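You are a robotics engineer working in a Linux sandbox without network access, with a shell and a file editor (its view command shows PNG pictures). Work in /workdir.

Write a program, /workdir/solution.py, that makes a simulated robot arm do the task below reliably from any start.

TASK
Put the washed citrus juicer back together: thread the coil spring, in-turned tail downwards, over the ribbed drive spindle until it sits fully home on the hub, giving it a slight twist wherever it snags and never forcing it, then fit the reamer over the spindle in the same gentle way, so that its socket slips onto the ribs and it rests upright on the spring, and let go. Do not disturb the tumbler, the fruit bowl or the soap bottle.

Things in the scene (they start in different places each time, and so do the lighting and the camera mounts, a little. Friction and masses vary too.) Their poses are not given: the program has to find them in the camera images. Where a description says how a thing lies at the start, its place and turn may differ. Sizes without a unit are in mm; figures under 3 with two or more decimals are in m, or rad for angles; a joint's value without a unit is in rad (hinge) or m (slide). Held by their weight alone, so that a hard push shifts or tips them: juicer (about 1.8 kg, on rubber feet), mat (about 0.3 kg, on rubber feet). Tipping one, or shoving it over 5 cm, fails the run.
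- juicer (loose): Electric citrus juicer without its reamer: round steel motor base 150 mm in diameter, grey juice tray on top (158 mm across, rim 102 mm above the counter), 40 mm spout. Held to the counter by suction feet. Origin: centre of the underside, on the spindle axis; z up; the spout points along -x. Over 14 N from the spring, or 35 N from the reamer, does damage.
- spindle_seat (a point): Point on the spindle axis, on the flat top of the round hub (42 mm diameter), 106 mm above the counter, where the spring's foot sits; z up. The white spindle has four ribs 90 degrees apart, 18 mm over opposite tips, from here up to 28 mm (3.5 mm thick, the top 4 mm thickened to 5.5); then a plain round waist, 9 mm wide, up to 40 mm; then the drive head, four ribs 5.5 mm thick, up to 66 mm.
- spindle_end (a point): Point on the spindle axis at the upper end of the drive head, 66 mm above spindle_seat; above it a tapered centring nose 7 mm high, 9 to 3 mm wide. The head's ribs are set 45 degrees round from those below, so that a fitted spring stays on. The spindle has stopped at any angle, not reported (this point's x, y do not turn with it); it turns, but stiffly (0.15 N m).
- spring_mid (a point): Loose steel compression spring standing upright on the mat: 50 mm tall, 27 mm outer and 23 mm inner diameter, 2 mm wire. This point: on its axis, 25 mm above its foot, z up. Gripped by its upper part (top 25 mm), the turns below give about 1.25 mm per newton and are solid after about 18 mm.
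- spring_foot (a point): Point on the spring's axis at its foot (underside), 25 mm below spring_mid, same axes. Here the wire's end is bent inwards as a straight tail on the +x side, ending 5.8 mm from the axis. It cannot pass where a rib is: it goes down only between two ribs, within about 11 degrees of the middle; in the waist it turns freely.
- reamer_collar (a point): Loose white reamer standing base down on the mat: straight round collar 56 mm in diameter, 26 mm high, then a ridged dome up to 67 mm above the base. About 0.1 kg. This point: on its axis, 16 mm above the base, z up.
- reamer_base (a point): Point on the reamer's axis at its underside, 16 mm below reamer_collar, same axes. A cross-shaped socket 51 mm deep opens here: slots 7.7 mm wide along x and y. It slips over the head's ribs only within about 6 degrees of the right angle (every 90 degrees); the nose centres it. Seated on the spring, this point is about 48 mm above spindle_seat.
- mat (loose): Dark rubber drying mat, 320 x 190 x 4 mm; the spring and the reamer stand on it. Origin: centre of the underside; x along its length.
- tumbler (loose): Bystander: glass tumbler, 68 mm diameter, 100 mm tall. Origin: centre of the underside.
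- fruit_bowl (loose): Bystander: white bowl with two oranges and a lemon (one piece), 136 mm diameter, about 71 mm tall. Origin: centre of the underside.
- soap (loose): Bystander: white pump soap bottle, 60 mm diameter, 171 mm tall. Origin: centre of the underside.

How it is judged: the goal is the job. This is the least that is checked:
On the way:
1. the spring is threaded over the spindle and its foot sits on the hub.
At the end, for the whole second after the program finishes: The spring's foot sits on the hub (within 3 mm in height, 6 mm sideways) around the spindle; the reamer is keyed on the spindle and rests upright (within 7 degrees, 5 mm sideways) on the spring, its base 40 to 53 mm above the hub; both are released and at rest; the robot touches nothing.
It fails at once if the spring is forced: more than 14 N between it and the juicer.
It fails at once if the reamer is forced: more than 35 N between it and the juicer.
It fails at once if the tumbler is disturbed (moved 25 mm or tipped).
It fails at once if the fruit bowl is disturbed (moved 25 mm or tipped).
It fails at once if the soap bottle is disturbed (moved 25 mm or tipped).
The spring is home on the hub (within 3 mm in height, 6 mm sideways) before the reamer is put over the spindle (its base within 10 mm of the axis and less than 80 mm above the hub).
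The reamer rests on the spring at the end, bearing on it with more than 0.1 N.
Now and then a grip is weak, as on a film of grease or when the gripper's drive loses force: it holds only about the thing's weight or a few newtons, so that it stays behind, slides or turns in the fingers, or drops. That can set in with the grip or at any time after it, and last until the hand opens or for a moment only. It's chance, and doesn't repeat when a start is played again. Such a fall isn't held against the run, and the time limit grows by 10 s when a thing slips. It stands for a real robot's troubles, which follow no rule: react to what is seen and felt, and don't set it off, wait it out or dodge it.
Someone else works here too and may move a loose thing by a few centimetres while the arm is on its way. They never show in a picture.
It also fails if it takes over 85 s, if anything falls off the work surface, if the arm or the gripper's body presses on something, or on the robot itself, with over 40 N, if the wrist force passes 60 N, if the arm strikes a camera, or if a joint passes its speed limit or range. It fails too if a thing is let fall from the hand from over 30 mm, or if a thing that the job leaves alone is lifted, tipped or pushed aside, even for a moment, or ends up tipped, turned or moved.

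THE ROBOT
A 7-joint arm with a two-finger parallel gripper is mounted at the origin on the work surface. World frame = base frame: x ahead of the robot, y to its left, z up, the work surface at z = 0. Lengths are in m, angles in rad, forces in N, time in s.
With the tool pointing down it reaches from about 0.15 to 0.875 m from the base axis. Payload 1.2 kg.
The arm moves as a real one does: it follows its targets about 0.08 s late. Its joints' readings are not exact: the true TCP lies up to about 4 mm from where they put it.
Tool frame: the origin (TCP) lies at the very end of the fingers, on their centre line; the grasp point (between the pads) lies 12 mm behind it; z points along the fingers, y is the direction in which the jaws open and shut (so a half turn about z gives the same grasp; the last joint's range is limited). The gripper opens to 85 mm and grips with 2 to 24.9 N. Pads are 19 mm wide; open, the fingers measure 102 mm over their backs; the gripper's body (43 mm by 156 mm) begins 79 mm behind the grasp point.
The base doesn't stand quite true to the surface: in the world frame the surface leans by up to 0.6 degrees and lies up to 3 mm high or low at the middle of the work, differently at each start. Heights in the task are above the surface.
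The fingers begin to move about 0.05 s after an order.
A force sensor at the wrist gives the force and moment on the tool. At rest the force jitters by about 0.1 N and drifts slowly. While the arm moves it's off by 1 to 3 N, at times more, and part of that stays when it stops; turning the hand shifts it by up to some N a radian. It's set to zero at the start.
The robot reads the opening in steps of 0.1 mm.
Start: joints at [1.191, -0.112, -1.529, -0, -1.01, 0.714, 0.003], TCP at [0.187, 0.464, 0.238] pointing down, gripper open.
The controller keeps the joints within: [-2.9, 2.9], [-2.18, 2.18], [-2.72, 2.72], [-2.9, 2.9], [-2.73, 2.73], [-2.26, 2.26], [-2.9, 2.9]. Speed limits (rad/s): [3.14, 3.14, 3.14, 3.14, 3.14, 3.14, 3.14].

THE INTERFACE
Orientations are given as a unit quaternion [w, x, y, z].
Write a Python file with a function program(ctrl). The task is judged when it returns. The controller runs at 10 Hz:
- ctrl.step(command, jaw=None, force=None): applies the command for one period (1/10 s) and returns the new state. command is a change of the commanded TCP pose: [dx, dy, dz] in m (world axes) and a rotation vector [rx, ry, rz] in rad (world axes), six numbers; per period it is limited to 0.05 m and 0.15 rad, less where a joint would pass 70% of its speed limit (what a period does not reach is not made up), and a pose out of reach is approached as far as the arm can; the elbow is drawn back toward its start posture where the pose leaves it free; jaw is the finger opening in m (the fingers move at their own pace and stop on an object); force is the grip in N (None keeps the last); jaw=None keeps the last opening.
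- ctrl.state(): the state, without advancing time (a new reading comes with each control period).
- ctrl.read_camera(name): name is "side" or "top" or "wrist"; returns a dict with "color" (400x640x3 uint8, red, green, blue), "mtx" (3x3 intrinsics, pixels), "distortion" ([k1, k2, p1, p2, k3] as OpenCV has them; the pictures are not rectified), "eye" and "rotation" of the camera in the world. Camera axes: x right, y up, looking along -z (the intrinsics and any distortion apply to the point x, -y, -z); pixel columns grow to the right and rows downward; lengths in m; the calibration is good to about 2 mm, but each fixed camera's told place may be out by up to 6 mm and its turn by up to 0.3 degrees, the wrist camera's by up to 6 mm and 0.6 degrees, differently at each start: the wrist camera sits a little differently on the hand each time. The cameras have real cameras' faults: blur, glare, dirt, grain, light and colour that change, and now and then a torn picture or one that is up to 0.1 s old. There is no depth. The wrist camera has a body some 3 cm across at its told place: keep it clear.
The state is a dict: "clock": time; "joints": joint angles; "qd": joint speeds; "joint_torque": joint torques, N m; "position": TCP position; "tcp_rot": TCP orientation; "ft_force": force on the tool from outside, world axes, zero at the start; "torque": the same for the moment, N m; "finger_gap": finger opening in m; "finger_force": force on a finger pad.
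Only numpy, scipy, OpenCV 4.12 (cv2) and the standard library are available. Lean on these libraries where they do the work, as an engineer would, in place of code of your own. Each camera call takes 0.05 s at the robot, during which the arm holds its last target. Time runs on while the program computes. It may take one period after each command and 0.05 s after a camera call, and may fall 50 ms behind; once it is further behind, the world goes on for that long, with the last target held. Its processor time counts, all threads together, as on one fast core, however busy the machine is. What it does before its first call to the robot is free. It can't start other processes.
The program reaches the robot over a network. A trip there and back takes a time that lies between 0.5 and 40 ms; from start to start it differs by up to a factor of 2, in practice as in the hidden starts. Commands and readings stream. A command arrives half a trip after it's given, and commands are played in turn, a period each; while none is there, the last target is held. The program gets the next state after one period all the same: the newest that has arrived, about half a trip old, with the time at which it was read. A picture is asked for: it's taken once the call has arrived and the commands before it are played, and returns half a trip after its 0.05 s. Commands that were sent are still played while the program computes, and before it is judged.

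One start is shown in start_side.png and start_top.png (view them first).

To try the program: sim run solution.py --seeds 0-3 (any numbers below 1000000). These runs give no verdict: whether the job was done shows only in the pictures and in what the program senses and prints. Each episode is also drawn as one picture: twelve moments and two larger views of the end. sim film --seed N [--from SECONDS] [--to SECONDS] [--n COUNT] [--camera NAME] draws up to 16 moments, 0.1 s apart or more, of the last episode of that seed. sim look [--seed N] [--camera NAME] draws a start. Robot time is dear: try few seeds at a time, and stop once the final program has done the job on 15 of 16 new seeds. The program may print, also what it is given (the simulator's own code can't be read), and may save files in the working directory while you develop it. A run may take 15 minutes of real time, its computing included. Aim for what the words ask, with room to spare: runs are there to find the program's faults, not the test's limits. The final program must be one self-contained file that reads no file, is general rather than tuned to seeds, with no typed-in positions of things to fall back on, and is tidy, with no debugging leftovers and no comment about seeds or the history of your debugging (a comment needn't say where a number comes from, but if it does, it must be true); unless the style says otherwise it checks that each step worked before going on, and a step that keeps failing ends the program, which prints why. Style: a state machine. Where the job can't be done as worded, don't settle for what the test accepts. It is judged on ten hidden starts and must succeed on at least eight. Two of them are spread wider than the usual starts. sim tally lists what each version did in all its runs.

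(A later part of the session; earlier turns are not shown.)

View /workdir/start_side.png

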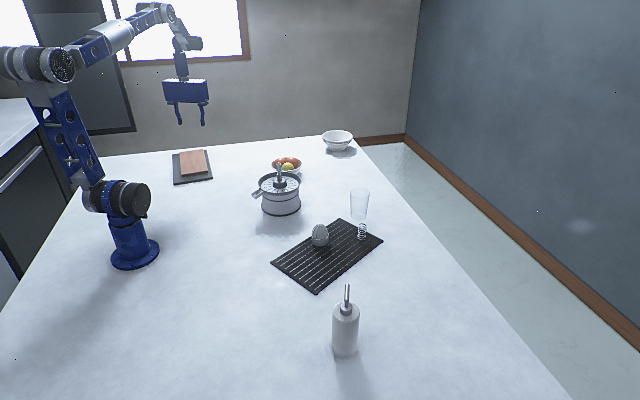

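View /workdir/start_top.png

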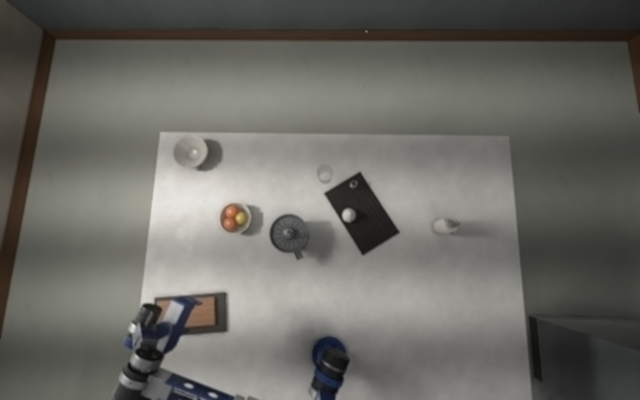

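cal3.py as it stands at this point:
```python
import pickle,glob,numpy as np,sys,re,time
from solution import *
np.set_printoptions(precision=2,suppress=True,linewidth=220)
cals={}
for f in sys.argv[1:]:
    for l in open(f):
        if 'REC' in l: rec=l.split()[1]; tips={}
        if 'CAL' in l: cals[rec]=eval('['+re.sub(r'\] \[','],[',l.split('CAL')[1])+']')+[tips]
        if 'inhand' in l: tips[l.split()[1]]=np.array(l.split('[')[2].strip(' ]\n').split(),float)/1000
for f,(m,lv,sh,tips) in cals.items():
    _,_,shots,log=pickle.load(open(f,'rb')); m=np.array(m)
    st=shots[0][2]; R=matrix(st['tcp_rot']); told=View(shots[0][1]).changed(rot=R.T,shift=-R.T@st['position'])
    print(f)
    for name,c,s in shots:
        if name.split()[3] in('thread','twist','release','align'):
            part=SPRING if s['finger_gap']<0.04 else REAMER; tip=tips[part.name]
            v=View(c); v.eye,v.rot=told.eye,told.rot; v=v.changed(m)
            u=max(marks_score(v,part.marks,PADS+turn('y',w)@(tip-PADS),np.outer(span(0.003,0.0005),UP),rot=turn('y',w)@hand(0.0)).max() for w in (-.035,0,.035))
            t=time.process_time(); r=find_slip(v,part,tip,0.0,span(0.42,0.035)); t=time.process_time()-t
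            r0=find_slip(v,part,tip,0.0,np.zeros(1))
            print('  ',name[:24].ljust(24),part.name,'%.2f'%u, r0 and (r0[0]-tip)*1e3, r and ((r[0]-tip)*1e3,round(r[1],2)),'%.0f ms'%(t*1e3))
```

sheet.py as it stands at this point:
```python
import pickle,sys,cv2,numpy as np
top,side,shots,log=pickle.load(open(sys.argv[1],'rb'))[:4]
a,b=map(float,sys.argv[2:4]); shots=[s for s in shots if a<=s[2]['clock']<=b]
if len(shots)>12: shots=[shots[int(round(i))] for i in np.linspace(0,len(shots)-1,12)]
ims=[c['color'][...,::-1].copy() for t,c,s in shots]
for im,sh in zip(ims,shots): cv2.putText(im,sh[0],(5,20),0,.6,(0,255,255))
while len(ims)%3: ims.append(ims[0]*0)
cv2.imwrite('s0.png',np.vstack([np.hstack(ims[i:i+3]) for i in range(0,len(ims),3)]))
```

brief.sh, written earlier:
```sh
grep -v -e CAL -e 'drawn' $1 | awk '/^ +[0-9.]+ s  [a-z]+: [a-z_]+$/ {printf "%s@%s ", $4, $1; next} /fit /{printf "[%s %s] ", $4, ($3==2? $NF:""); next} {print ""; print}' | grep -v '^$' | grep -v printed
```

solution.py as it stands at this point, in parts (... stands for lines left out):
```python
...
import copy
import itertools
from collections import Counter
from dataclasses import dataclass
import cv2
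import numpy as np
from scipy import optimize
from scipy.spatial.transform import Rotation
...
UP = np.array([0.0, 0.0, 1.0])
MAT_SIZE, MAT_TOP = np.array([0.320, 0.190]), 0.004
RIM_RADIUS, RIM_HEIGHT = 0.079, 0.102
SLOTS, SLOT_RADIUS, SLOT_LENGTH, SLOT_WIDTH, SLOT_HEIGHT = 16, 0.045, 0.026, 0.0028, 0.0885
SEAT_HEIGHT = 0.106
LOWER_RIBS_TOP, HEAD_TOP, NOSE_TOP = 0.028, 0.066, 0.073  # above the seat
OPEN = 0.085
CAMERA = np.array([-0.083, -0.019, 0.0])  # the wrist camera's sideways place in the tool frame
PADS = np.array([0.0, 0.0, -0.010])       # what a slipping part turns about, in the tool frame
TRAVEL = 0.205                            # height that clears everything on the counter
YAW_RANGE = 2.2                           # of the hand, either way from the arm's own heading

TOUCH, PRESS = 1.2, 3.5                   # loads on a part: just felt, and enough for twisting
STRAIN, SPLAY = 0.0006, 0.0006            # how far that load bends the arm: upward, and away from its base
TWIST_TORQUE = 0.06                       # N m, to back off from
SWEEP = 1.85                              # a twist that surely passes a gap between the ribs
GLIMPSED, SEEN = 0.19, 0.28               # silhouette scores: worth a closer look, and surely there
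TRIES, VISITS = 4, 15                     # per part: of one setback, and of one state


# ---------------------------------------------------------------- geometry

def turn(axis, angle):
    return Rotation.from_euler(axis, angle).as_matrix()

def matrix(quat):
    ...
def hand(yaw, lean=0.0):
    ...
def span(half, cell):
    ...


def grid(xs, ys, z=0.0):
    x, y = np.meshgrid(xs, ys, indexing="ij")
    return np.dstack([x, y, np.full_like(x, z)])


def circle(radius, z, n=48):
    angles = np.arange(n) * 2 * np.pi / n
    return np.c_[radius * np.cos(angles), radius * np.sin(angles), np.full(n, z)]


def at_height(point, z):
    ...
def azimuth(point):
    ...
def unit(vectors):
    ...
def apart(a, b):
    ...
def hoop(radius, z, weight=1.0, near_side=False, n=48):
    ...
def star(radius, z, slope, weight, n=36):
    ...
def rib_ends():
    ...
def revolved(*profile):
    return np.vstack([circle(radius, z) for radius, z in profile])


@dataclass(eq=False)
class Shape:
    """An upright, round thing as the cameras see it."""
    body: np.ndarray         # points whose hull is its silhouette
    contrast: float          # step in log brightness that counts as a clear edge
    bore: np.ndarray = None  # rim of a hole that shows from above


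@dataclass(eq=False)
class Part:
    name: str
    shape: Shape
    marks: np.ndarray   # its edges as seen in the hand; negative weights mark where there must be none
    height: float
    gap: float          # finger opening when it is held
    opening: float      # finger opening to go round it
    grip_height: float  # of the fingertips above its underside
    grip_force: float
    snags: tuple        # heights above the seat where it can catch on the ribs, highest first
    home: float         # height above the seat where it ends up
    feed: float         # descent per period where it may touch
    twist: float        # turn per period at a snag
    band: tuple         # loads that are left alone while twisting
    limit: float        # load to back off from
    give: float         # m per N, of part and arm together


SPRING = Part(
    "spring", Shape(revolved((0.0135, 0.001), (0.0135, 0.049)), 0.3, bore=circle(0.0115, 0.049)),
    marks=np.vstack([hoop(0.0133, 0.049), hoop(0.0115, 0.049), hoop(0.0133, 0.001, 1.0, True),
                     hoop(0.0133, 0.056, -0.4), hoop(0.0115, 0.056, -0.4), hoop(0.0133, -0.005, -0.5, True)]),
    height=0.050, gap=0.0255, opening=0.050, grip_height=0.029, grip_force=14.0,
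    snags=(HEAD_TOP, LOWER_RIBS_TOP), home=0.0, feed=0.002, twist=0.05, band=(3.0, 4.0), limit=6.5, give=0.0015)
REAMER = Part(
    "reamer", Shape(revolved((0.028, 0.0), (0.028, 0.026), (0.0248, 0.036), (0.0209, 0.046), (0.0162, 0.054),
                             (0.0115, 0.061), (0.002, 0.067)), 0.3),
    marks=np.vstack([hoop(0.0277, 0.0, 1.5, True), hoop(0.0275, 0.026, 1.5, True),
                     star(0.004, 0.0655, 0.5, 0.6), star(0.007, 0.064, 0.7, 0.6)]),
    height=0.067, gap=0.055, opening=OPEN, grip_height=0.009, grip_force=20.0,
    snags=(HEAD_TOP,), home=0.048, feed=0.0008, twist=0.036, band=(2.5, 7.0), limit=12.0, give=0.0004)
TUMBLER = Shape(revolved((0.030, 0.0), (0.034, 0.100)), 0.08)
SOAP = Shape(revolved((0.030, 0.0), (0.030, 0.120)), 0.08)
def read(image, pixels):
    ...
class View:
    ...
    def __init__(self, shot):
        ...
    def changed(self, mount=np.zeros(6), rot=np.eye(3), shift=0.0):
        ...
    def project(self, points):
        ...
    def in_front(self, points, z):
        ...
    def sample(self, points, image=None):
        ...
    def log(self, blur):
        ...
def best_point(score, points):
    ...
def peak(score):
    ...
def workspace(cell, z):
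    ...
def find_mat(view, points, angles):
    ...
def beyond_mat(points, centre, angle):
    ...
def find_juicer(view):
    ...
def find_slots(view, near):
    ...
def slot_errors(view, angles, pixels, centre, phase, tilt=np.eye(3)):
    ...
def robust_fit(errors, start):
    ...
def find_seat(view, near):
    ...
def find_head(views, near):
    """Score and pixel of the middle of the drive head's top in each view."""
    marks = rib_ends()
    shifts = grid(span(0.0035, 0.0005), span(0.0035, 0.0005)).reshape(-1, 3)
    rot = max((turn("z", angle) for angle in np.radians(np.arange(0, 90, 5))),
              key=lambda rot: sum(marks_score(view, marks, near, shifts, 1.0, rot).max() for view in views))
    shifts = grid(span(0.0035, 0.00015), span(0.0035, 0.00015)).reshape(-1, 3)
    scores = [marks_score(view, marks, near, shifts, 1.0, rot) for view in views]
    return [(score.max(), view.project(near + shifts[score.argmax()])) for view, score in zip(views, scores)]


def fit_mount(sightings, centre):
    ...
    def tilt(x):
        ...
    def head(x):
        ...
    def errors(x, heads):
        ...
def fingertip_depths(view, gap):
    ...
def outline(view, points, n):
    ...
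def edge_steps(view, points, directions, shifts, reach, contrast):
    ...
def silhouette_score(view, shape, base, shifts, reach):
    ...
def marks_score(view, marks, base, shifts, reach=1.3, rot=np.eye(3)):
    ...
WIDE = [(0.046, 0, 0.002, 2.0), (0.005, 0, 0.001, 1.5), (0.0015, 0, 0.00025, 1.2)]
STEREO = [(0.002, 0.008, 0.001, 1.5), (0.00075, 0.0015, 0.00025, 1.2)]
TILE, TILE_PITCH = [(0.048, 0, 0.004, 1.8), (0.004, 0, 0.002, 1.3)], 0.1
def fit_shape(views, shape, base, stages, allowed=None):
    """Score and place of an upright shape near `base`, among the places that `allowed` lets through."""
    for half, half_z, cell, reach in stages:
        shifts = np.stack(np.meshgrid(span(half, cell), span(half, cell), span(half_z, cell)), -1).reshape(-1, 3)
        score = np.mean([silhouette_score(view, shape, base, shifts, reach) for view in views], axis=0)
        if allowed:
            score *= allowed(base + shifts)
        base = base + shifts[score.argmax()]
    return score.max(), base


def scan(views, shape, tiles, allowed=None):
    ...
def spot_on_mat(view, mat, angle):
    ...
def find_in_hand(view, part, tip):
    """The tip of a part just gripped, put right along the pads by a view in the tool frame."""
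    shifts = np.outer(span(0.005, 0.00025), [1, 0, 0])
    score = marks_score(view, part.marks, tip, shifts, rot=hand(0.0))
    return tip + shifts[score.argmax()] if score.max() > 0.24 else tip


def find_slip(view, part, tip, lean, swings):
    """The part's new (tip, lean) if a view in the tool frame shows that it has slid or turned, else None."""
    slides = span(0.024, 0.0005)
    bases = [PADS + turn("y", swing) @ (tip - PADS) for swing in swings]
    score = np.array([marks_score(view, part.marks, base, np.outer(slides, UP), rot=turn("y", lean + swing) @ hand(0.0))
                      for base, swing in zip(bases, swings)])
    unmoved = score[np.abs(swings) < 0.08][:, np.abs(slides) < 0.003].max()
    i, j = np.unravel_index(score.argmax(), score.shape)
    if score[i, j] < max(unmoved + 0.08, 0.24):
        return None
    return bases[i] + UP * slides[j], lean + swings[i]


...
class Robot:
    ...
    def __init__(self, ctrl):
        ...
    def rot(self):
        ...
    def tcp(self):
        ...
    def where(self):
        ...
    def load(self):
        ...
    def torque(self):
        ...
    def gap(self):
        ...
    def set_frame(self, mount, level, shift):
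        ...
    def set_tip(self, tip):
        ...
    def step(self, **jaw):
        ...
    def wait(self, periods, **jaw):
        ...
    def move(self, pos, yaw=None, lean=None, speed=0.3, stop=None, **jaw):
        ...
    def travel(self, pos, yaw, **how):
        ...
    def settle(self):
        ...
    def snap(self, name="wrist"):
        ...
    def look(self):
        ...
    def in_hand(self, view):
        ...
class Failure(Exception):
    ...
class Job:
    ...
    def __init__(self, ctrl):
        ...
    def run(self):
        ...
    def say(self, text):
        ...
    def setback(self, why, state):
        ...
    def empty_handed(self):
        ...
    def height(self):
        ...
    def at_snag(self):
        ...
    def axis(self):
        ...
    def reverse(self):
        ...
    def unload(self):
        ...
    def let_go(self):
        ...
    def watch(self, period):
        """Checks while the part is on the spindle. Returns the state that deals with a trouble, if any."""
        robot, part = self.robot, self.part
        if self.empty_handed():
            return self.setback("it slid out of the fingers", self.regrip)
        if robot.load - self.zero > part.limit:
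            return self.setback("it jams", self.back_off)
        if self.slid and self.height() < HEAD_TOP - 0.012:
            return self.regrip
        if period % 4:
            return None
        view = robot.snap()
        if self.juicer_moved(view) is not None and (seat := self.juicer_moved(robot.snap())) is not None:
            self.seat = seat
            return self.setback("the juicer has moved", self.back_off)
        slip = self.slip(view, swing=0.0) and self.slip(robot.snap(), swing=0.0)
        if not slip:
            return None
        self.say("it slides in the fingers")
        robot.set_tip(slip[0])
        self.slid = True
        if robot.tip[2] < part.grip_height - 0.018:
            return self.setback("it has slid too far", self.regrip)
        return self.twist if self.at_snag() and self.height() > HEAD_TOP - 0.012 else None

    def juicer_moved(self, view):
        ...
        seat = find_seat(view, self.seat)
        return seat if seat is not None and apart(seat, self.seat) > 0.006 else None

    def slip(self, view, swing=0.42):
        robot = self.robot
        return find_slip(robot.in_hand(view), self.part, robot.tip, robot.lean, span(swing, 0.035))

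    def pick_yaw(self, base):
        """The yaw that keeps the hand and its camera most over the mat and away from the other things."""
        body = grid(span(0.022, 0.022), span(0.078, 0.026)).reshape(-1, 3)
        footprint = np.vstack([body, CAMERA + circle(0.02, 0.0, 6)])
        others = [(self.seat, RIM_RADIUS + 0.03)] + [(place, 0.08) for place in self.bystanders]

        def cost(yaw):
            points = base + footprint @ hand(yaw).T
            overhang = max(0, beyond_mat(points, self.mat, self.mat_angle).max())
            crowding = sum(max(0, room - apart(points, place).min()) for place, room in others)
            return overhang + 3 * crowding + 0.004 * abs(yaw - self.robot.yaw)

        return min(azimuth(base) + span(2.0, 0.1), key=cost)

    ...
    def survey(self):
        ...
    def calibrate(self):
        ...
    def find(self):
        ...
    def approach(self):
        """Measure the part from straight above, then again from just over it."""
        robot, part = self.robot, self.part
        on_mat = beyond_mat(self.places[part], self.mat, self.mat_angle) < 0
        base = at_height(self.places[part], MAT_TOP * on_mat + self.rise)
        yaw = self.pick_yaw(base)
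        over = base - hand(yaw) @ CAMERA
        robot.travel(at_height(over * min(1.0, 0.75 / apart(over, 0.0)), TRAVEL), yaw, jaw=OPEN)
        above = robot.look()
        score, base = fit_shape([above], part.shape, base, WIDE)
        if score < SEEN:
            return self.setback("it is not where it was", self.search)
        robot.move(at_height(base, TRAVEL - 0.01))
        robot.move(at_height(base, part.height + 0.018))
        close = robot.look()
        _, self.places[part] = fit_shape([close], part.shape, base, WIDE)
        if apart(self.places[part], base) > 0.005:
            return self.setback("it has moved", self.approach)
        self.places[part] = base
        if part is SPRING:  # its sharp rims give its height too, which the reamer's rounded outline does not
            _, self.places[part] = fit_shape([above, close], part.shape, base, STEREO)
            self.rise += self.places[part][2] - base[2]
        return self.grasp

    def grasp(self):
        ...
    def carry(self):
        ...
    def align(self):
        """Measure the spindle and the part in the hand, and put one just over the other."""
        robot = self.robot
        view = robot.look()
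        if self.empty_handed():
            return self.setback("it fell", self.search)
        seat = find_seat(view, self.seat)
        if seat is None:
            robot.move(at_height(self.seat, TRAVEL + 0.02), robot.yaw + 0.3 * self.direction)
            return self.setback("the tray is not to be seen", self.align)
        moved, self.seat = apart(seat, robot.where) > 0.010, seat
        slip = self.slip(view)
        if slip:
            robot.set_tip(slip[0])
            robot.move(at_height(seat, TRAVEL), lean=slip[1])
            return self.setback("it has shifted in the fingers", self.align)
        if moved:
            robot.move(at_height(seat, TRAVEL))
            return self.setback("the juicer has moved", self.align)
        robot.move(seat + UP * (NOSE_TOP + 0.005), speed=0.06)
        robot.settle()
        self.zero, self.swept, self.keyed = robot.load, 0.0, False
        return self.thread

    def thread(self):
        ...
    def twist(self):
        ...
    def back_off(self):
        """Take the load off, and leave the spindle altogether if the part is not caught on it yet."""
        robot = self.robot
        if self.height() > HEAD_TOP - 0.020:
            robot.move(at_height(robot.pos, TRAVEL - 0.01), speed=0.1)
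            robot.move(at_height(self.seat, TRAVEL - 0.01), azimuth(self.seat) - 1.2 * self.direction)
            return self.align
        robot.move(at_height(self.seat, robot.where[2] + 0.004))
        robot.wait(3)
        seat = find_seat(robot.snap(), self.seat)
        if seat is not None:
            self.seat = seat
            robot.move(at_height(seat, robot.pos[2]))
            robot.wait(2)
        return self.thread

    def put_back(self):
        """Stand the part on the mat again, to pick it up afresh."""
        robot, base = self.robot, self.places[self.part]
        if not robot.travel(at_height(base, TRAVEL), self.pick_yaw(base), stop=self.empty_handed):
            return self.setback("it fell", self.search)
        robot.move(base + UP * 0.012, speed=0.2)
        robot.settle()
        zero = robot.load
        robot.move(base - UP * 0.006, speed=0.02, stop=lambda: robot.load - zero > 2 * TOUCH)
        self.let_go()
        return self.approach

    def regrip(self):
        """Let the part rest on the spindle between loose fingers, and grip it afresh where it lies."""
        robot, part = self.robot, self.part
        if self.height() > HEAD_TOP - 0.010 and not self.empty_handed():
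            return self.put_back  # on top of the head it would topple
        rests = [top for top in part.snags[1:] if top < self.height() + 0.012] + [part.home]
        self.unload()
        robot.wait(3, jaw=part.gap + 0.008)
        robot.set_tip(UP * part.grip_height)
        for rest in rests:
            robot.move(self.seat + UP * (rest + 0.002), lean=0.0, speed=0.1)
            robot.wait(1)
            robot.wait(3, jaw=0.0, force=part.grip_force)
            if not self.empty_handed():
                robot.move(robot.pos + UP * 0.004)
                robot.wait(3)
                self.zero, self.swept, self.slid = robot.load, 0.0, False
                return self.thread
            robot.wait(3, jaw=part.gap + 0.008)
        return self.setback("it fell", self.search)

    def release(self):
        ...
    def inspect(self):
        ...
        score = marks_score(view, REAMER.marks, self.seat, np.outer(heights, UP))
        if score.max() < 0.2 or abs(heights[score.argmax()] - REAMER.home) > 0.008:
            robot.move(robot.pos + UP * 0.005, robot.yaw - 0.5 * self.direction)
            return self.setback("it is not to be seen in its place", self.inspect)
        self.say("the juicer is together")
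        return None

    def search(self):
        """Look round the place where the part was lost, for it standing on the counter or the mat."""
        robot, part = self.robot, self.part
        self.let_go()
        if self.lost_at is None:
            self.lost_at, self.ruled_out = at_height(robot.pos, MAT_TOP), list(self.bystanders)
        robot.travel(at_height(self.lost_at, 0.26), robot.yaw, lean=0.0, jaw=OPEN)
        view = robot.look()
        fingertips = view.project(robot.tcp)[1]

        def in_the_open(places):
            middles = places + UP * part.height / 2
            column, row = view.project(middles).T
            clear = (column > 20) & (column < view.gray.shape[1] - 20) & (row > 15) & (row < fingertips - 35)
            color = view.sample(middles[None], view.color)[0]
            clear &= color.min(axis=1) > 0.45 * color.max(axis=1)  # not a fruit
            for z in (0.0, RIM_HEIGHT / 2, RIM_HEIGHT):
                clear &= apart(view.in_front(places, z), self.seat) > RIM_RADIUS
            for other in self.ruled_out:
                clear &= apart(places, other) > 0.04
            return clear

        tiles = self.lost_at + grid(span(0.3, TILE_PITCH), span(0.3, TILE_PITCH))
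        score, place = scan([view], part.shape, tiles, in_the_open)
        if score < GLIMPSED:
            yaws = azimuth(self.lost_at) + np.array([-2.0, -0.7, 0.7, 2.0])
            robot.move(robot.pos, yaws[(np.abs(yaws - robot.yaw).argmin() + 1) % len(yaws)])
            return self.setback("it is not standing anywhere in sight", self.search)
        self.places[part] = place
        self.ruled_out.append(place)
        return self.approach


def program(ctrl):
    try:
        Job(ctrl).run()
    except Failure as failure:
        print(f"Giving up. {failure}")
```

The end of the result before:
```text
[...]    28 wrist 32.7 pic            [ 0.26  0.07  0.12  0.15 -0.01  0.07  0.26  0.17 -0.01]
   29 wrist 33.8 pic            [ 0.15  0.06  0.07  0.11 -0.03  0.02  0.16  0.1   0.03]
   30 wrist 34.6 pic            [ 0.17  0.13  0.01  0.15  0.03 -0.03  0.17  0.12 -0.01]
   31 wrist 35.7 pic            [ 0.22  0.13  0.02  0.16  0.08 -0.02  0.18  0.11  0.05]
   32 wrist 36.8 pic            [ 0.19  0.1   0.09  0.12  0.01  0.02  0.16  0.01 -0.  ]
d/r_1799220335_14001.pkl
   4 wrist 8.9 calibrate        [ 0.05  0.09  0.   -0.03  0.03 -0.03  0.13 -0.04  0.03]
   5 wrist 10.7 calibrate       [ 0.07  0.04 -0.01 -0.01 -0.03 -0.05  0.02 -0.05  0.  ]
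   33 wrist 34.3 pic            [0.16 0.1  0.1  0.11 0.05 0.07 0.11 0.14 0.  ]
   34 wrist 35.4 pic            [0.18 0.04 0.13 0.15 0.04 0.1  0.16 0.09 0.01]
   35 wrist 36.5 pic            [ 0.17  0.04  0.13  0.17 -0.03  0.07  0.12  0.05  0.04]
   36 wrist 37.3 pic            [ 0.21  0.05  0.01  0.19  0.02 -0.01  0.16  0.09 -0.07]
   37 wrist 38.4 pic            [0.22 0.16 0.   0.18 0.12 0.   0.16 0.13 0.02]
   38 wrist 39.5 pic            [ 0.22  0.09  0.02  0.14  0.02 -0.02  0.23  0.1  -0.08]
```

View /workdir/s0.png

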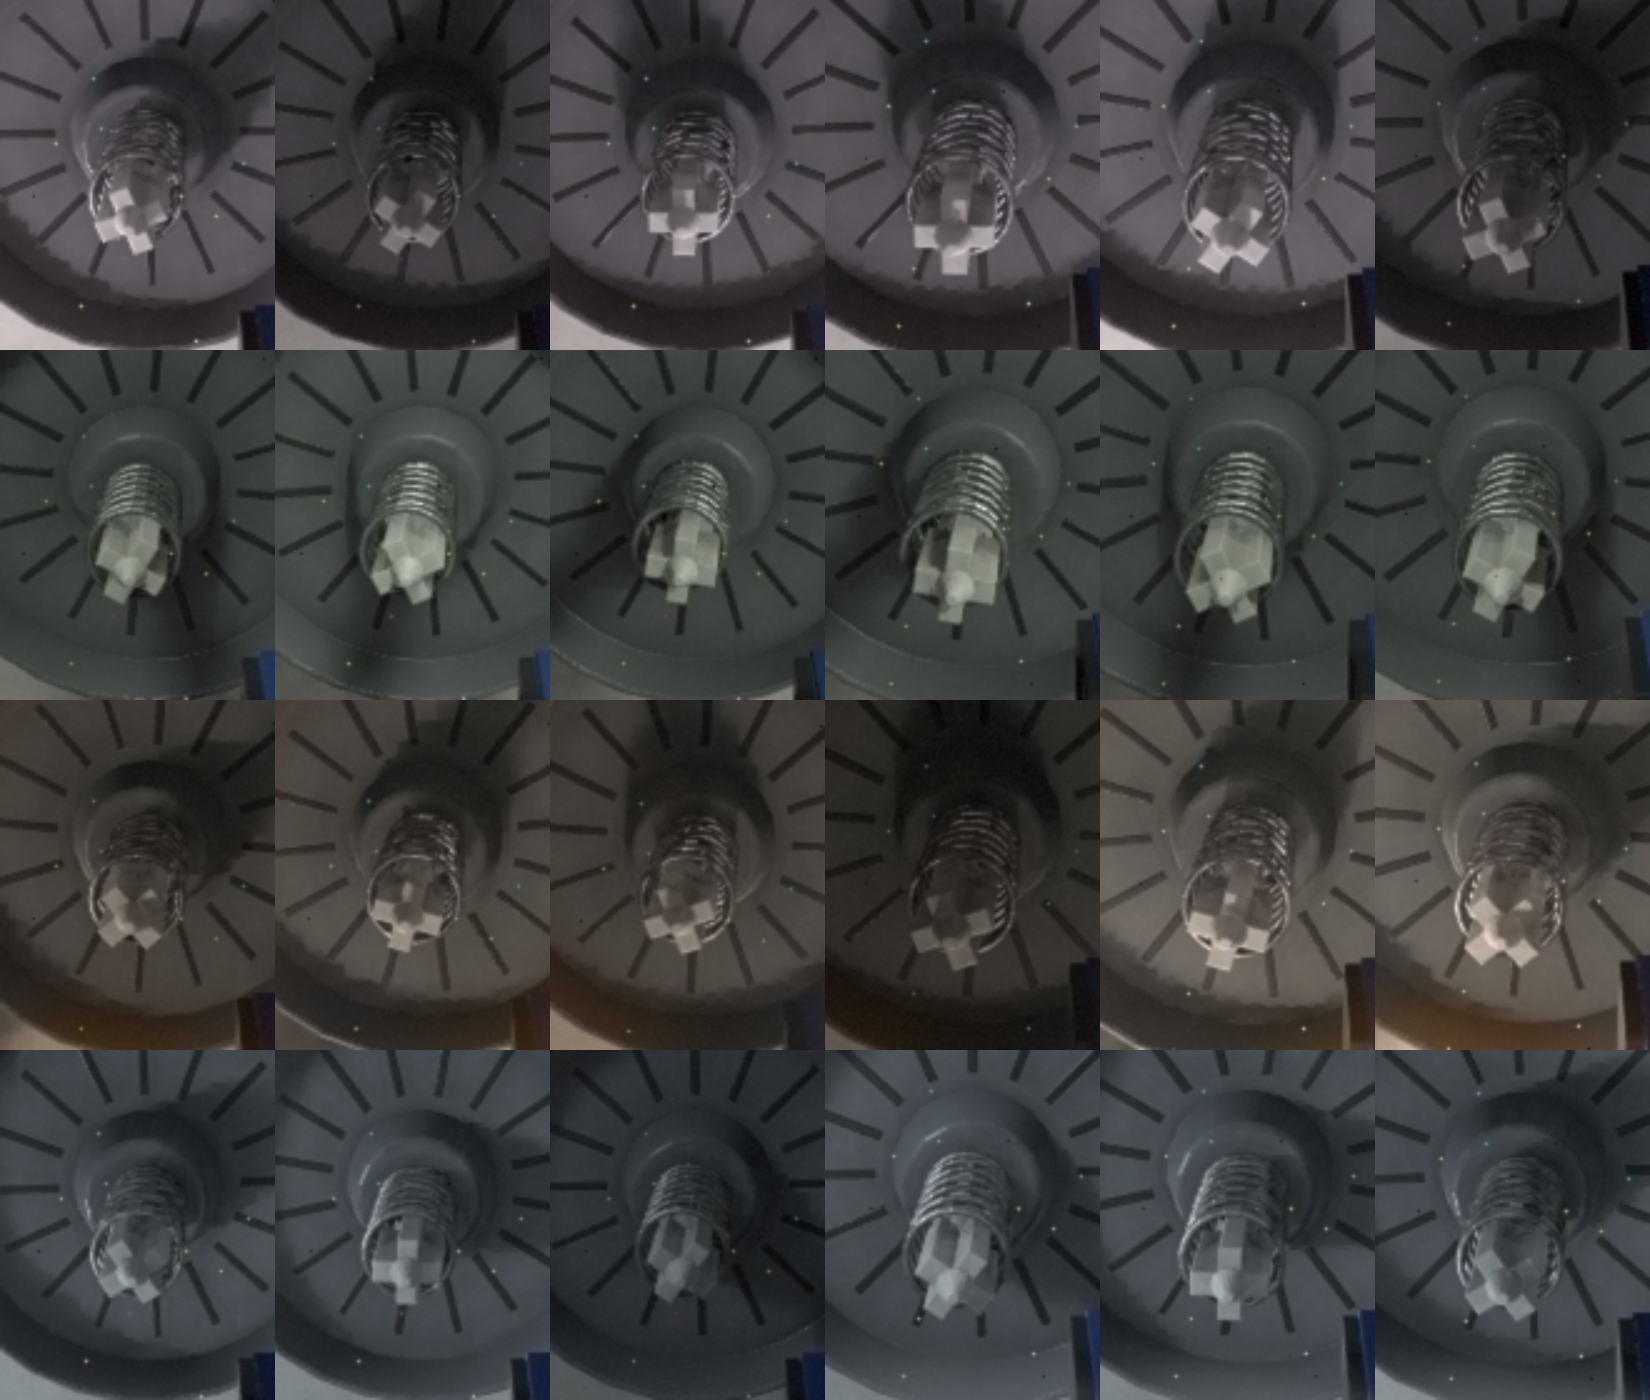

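```bash
cd /workdir && python3 cal3.py out.txt | awk '/spring/{printf "%s ", $6} /pkl/{print ""}'; echo; python3 - <<'E'
s=open('solution.py').read()
def rep(a,b):
    global s
    assert s.count(a)==1,a
    s=s.replace(a,b)
rep('''    height: float
    gap: float ''','''    faintest: float     # least score of these marks when it is fitted
    height: float
    gap: float ''')
rep("    height=0.050, gap","    faintest=0.12, height=0.050, gap")
rep("    height=0.067, gap","    faintest=0.2, height=0.067, gap")
rep('''GLIMPSED, SEEN = 0.19, 0.28               # silhouette scores: worth a closer look, and surely there
''','''GLIMPSED, SEEN = 0.19, 0.28               # silhouette scores: worth a closer look, and surely there
GONE, FOUND = 0.17, 0.24                  # scores of a part's marks in the hand: not there, and there
''')
rep("if score.max() > 0.24 else tip","if score.max() > FOUND else tip")
rep("max(unmoved + 0.08, 0.24)","max(unmoved + 0.08, FOUND)")
rep('''        if not slip:
            return None
''','''        if not slip:
            if self.height() > 0.015 and self.out_of_place(view) and self.out_of_place(robot.snap()):
                return self.setback("it has turned in the fingers", self.back_off if part is REAMER else self.retreat)
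            return None
''')
rep('''    def pick_yaw(self, base):''','''    def out_of_place(self, view):
        """Whether the view fails to show the held part where it should be."""
        robot, slides = self.robot, np.outer(span(0.003, 0.0005), UP)
        rot = turn("y", robot.lean) @ hand(0.0)
        return marks_score(robot.in_hand(view), self.part.marks, robot.tip, slides, rot=rot).max() < GONE

    def take_up(self, rests):
        """Grip the part that lies on the spindle at one of these heights. Returns the next state."""
        robot, part = self.robot, self.part
        robot.set_tip(UP * part.grip_height)
        for rest in rests:
            robot.move(self.seat + UP * (rest + 0.002), lean=0.0, speed=0.1)
            robot.wait(1)
            robot.wait(4, jaw=0.0, force=part.grip_force)
            if not self.empty_handed():
                robot.move(robot.pos + UP * 0.004)
                robot.wait(3)
                self.zero, self.swept, self.keyed, self.slid = robot.load, 0.0, False, False
                return self.thread
            robot.wait(3, jaw=part.gap + 0.008)
        return self.setback("it is not between the fingers", self.retreat)

    def pick_yaw(self, base):''')
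a=s.index("        robot.set_tip(UP * part.grip_height)\n        for rest in rests:", s.index("def regrip"))
b=s.index("    def search(self):")
s=s[:a]+'''        return self.take_up(rests)

    def release(self):
        """The part feels home: see that it has not slipped in the fingers instead."""
        return self.watch(0) or self.retreat

    def retreat(self):
        """Unload the part, let go, and rise clear."""
        robot, part = self.robot, self.part
        self.unload()
        self.let_go()
        clear = max(TRAVEL, self.seat[2] + part.home + part.height + 0.015)
        robot.move(at_height(self.seat, clear), lean=0.0, speed=0.15)
        return self.inspect

    def inspect(self):
        """See that the part sits in its place, and take it up again if it is left on the ribs."""
        robot, part = self.robot, self.part
        view = robot.look()
        seat = find_seat(view, self.seat)
        self.seat = self.seat if seat is None else seat
        shifts = lattice(0.002, 0.004, 0.001)
        score, rest = max((marks_score(view, part.marks, self.seat + UP * rest, shifts).max(), rest)
                          for rest in (part.home, *part.snags))
        if score < part.faintest:
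            why = "it is not to be seen on the spindle"
            if self.setbacks[part, why] == 2:
                return self.setback(why, self.search)
            robot.move(robot.pos + UP * 0.005, robot.yaw - 0.5 * self.direction)
            return self.setback(why, self.inspect)
        if rest != part.home:
            self.say("it is left on the ribs")
            return self.take_up([rest])
        self.say("it is in its place")
        if part is REAMER:
            return None
        self.part = REAMER
        return self.approach

'''+s[b:]
rep('''def circle(radius''','''def lattice(half, half_z, cell):
    return np.stack(np.meshgrid(span(half, cell), span(half, cell), span(half_z, cell)), -1).reshape(-1, 3)


def circle(radius''')
rep("shifts = np.stack(np.meshgrid(span(half, cell), span(half, cell), span(half_z, cell)), -1).reshape(-1, 3)","shifts = lattice(half, half_z, cell)")
rep("shifts = grid(span(0.0035, 0.0005), span(0.0035, 0.0005)).reshape(-1, 3)","shifts = lattice(0.0035, 0.0, 0.0005)")
rep("shifts = grid(span(0.0035, 0.00015), span(0.0035, 0.00015)).reshape(-1, 3)","shifts = lattice(0.0035, 0.0, 0.00015)")
rep('''        Job(ctrl).run()
''','''        Job(ctrl).run()
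        print("The juicer is together.")
''')
open('solution.py','w').write(s)
E
awk 'length>120' solution.py; sed -n '/def regrip/,/def release/p' solution.py; sed -n '/def search/,/robot.travel/p' solution.py
```

```text

0.42 0.45 0.47 0.44 0.47 0.42 0.47 0.45 0.47 0.38 0.30 0.19 0.21 0.21 
0.29 0.32 0.37 0.37 0.31 0.30 0.28 0.25 0.30 0.33 0.27 0.27 
0.37 0.37 0.38 0.38 0.40 0.36 0.42 0.44 0.44 0.42 0.44 0.31 0.26 0.22 0.22 
0.32 0.30 0.31 0.30 0.39 0.42 0.40 0.46 0.46 0.45 0.38 0.27 0.29 0.41 0.41 0.43 0.43 0.40 0.24 0.23 0.27 
    def regrip(self):
        """Let the part rest on the spindle between loose fingers, and grip it afresh where it lies."""
        robot, part = self.robot, self.part
        if self.height() > HEAD_TOP - 0.010 and not self.empty_handed():
            return self.put_back  # on top of the head it would topple
        rests = [top for top in part.snags[1:] if top < self.height() + 0.012] + [part.home]
        self.unload()
        robot.wait(3, jaw=part.gap + 0.008)
        return self.take_up(rests)

    def release(self):
    def search(self):
        """Look round the place where the part was lost, for it standing on the counter or the mat."""
        robot, part = self.robot, self.part
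        self.let_go()
        if self.lost_at is None:
            self.lost_at, self.ruled_out = at_height(robot.pos, MAT_TOP), list(self.bystanders)
        robot.travel(at_height(self.lost_at, 0.26), robot.yaw, lean=0.0, jaw=OPEN)
```

```bash
cd /workdir && python3 - <<'E'
s=open('solution.py').read()
def rep(a,b):
    global s
    assert s.count(a)==1,a
    s=s.replace(a,b)
rep("if self.height() > 0.015 and self.out_of_place(view) and self.out_of_place(robot.snap()):","unhidden = self.height() > 0.020  # lower down, the spindle's head hides the spring's rim\n            if unhidden and self.out_of_place(view) and self.out_of_place(robot.snap()):")
rep("robot.yaw - 0.5 * self.direction)\n            return self.setback(why","robot.yaw + np.copysign(0.5, azimuth(self.seat) - robot.yaw))\n            return self.setback(why")
open('solution.py','w').write(s)
E
awk 'length>120' solution.py
(cat solution.py rec.py fA.py; echo "START=(0.075,0.075)") > dev.py; sed -i 's/shots\[:45\]/shots[:60]/' dev.py; sim run dev.py --seeds 107,111 > out.txt; bash brief.sh out.txt
```

```text
seed 107: ran (67.33 s, 2.66 s of it while the program computed)
  peaks (forces smoothed over 0.04 s; joint_speed as a share of its limit): {'wrist_N': 4.34, 'joint_speed': 0.54}
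    REC d/r_1799220499_24092.pkl
survey@0.0 calibrate@0.0 find@9.0 [0.69 ] [0.7 ] approach@11.6 [0.69 ] [0.68 ] [0.66 3.8]] grasp@15.1 [0.62 ] 
          inhand spring [ 0.1 -0.  28.9] [ 0.6  0.  28.9]
carry@17.5 align@19.9 thread@21.6 
     24.2 s  spring: it has turned in the fingers
retreat@24.2 inspect@25.2 
     25.6 s  spring: it is in its place
approach@25.6 [0.67 ] [0.48 ] grasp@30.4 [0.45 ] 
          inhand reamer [ 0.3 -0.   9.1] [1.8 0.  9.1]
carry@33.2 align@35.6 thread@37.7 
     39.4 s  reamer: it has turned in the fingers
back_off@39.4 align@40.1 thread@41.9 
     44.0 s  reamer: it has turned in the fingers
back_off@44.0 align@44.7 
          slip [ 7.   0.  17.4] 22
     46.1 s  reamer: it has shifted in the fingers
align@46.1 thread@48.0 
          slip [ 0.  0. -9.] 22
          slip [  0.   0. -10.] 22
     48.7 s  reamer: it slides in the fingers
     50.2 s  reamer: it has turned in the fingers
back_off@50.2 align@50.9 
     51.1 s  reamer: it fell
search@51.1 
     55.4 s  reamer: it is not standing anywhere in sight
search@55.4 
     58.0 s  reamer: it is not standing anywhere in sight
search@58.0 
     63.5 s  reamer: it is not standing anywhere in sight
search@63.5 
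    Giving up. reamer: it is not standing anywhere in sight, 4 times
seed 111: ran (53.98 s, 1.82 s of it while the program computed)
  peaks (forces smoothed over 0.04 s; joint_speed as a share of its limit): {'wrist_N': 4.9, 'joint_speed': 0.42}
    REC d/r_1799220499_24093.pkl
survey@0.0 calibrate@0.0 find@8.2 [0.76 ] [0.64 ] approach@10.9 [0.75 ] [0.61 ] [0.67 3.5]] grasp@14.4 [0.52 ] 
          inhand spring [ 0.1 -0.  28.7] [-0.2 -0.  28.7]
carry@16.7 align@20.3 thread@21.9 
          slip [ 0.   0.  -7.5] 0
          slip [ 0.   0.  -7.5] 0
     25.9 s  spring: it slides in the fingers
regrip@26.2 thread@27.7 release@28.3 retreat@28.3 inspect@30.0 
     30.3 s  spring: it is in its place
approach@30.3 [0.72 ] [0.56 ] grasp@34.3 [0.33 ] 
          inhand reamer [ 0.2 -0.   9.1] [1.4 0.  9.1]
carry@37.2 align@40.4 thread@42.0 
          slip [ 0.   0.  -7.5] 0
          slip [ 0.   0.  -7.5] 0
     44.2 s  reamer: it slides in the fingers
twist@44.2 
     48.0 s  reamer: it turns against a rib
thread@48.0 regrip@48.5 thread@50.0 release@51.0 retreat@51.0 inspect@52.3 
     52.6 s  reamer: it is in its place
    The juicer is together.
2 run
```

```bash
cd /workdir && python3 sheet.py d/r_1799220499_24092.pkl 23 38.6; cat > cal5.py <<'E'
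import pickle,numpy as np,sys,re
from solution import *
np.set_printoptions(precision=2,suppress=True,linewidth=220)
cals={}
for l in open('out.txt'):
    if 'REC' in l: rec=l.split()[1]
    if 'CAL' in l: cals[rec]=eval('['+re.sub(r'\] \[','],[',l.split('CAL')[1])+']')
for f,(m,lv,sh) in cals.items():
    _,_,shots,log=pickle.load(open(f,'rb')); m,lv,sh=map(np.array,(m,lv,sh))
    for name,c,s in shots:
        if 'inspect' in name and s['clock']<40:
            v=View(c).changed(m,lv,sh); se=find_seat(v,lv@s['position']+sh)
            print(f,name,np.array([marks_score(v,SPRING.marks,se+UP*h,lattice(.002,.004,.001)).max() for h in (0,.028,.066)]))
            cv2.imwrite('i%d.png'%s['clock'],cv2.resize(c['color'][80:400,160:480,::-1],None,fx=2.5,fy=2.5))
E
python3 cal5.py
```

View /workdir/s0.png

```text
d/r_1799220499_24092.pkl 20 wrist 25.6 inspect [0.13 0.09 0.06]
d/r_1799220499_24093.pkl 25 wrist 30.3 inspect [0.2  0.14 0.03]
```

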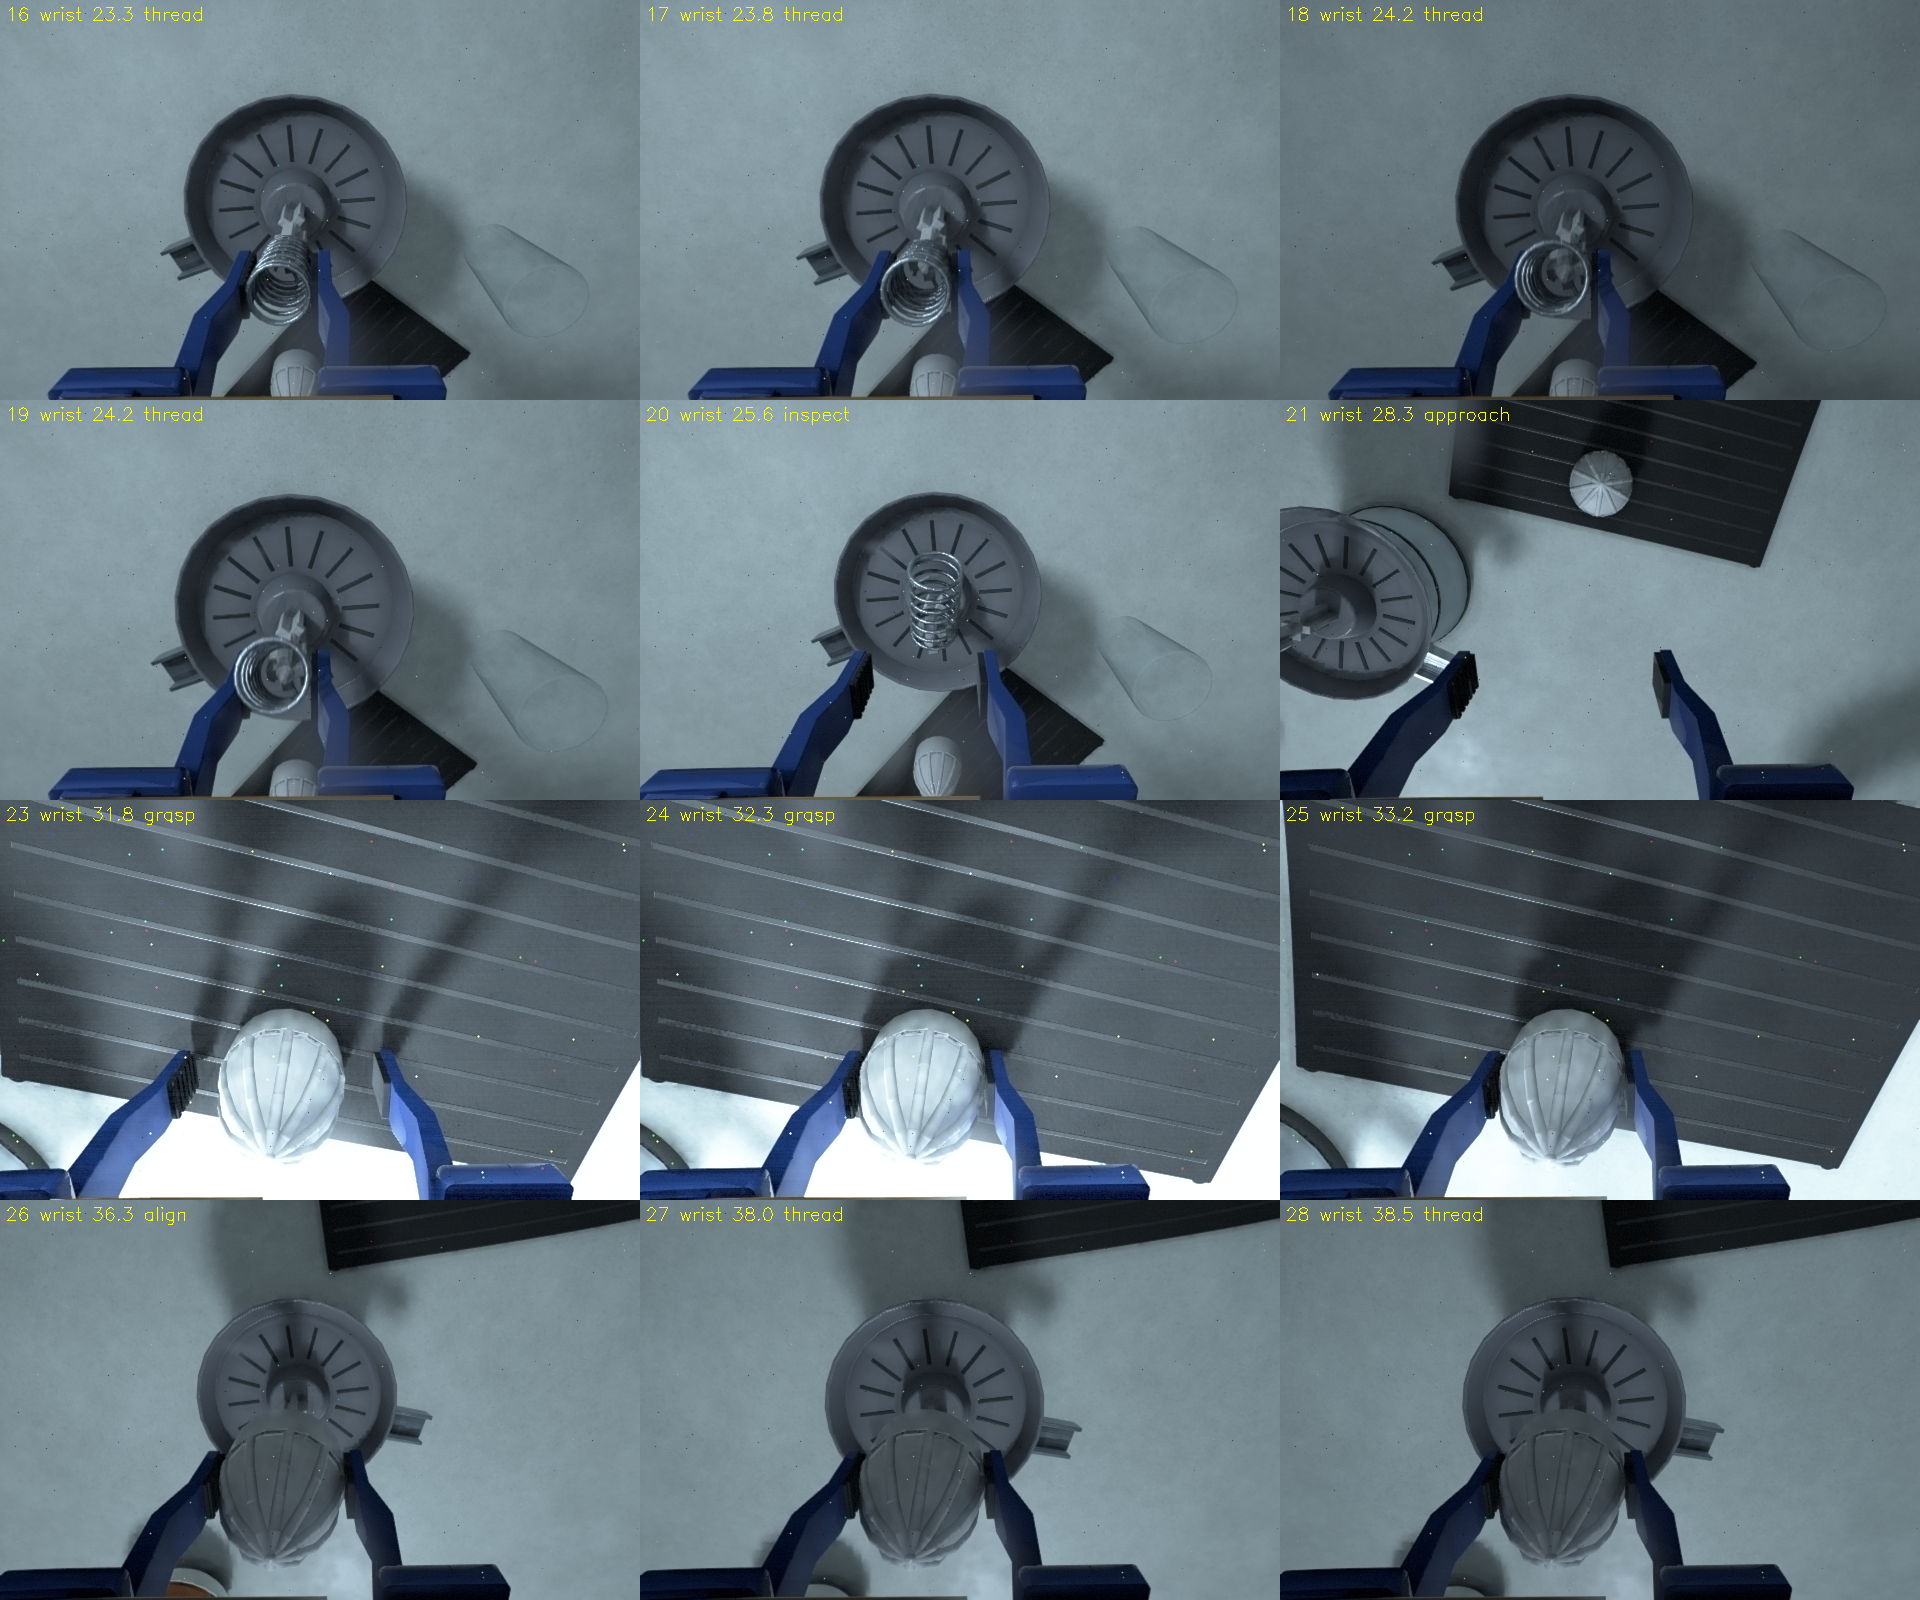

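```bash
cd /workdir && python3 - <<'E'
s=open('solution.py').read()
def rep(a,b):
    global s
    assert s.count(a)==1,a
    s=s.replace(a,b)
rep("faintest=0.12","faintest=0.16")
rep('''                return self.setback("it has turned in the fingers", self.back_off if part is REAMER else self.retreat)
''','''                self.slid = True
                return self.setback("it has turned in the fingers", self.withdraw)
''')
rep('''            robot.move(at_height(robot.pos, TRAVEL - 0.01), speed=0.1)
            robot.move(at_height(self.seat, TRAVEL - 0.01), azimuth(self.seat) - 1.2 * self.direction)
            return self.align
''','''            return self.withdraw
''')
rep('''    def put_back(self):''','''    def withdraw(self):
        """Lift the part off the spindle, gently in case it is caught under the head."""
        robot = self.robot
        free = at_height(robot.pos, max(robot.pos[2], self.seat[2] + HEAD_TOP))
        if not robot.move(free, speed=0.02, stop=lambda: robot.load - self.zero < -0.6 * self.part.limit):
            return self.setback("it does not come off", self.regrip)
        robot.move(at_height(robot.pos, TRAVEL - 0.01), speed=0.1)
        robot.move(at_height(self.seat, TRAVEL - 0.01), azimuth(self.seat) - 1.2 * self.direction)
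        return self.align

    def put_back(self):''')
rep('''        if moved:
            robot.move(at_height(seat, TRAVEL))''','''        if self.slid:
            return self.put_back
        if moved:
            robot.move(at_height(seat, TRAVEL))''')
rep("TRAVEL), yaw, jaw=OPEN)\n        above","TRAVEL), yaw, lean=0.0, jaw=OPEN)\n        above")
open('solution.py','w').write(s)
E
awk 'length>120' solution.py
(cat solution.py rec.py fA.py; echo "START=(0.075,0.0)") > dev.py; sed -i 's/shots\[:45\]/shots[:60]/' dev.py; sim run dev.py --seeds 107 > out.txt; bash brief.sh out.txt;  python3 sheet.py $(grep -o 'd/r_.*pkl' out.txt) 23 40
```

```text
seed 107: ran (71.61 s, 2.3 s of it while the program computed)
  peaks (forces smoothed over 0.04 s; joint_speed as a share of its limit): {'wrist_N': 4.61, 'joint_speed': 0.54}
    REC d/r_1799220709_30927.pkl
survey@0.0 calibrate@0.0 find@9.2 [0.67 ] [0.7 ] approach@11.8 [0.71 ] [0.68 ] [0.67 3.5]] grasp@15.3 [0.63 ] 
          inhand spring [-0.1  0.  28.9] [-0.1  0.  28.9]
carry@17.7 align@20.2 thread@21.9 
     24.1 s  spring: it has turned in the fingers
withdraw@24.1 align@26.7 put_back@27.0 approach@32.3 [0.71 ] [0.7 ] [0.66 3.3]] grasp@36.7 [0.61 ] 
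          inhand spring [ 0.   0.  28.6] [ 0.3  0.  28.6]
carry@39.0 align@41.5 thread@43.1 twist@44.2 thread@45.8 twist@48.2 thread@49.9 release@51.6 retreat@51.6 inspect@53.4 
     53.7 s  spring: it is in its place
approach@53.7 [0.69 ] [0.51 ] grasp@57.2 [0.4 ] 
          inhand reamer [0.  0.  8.9] [-1.5  0.   8.9]
carry@60.1 align@62.5 thread@64.1 twist@65.3 thread@66.0 release@68.4 retreat@68.4 inspect@69.9 
     70.2 s  reamer: it is in its place
    The juicer is together.
1 run
```

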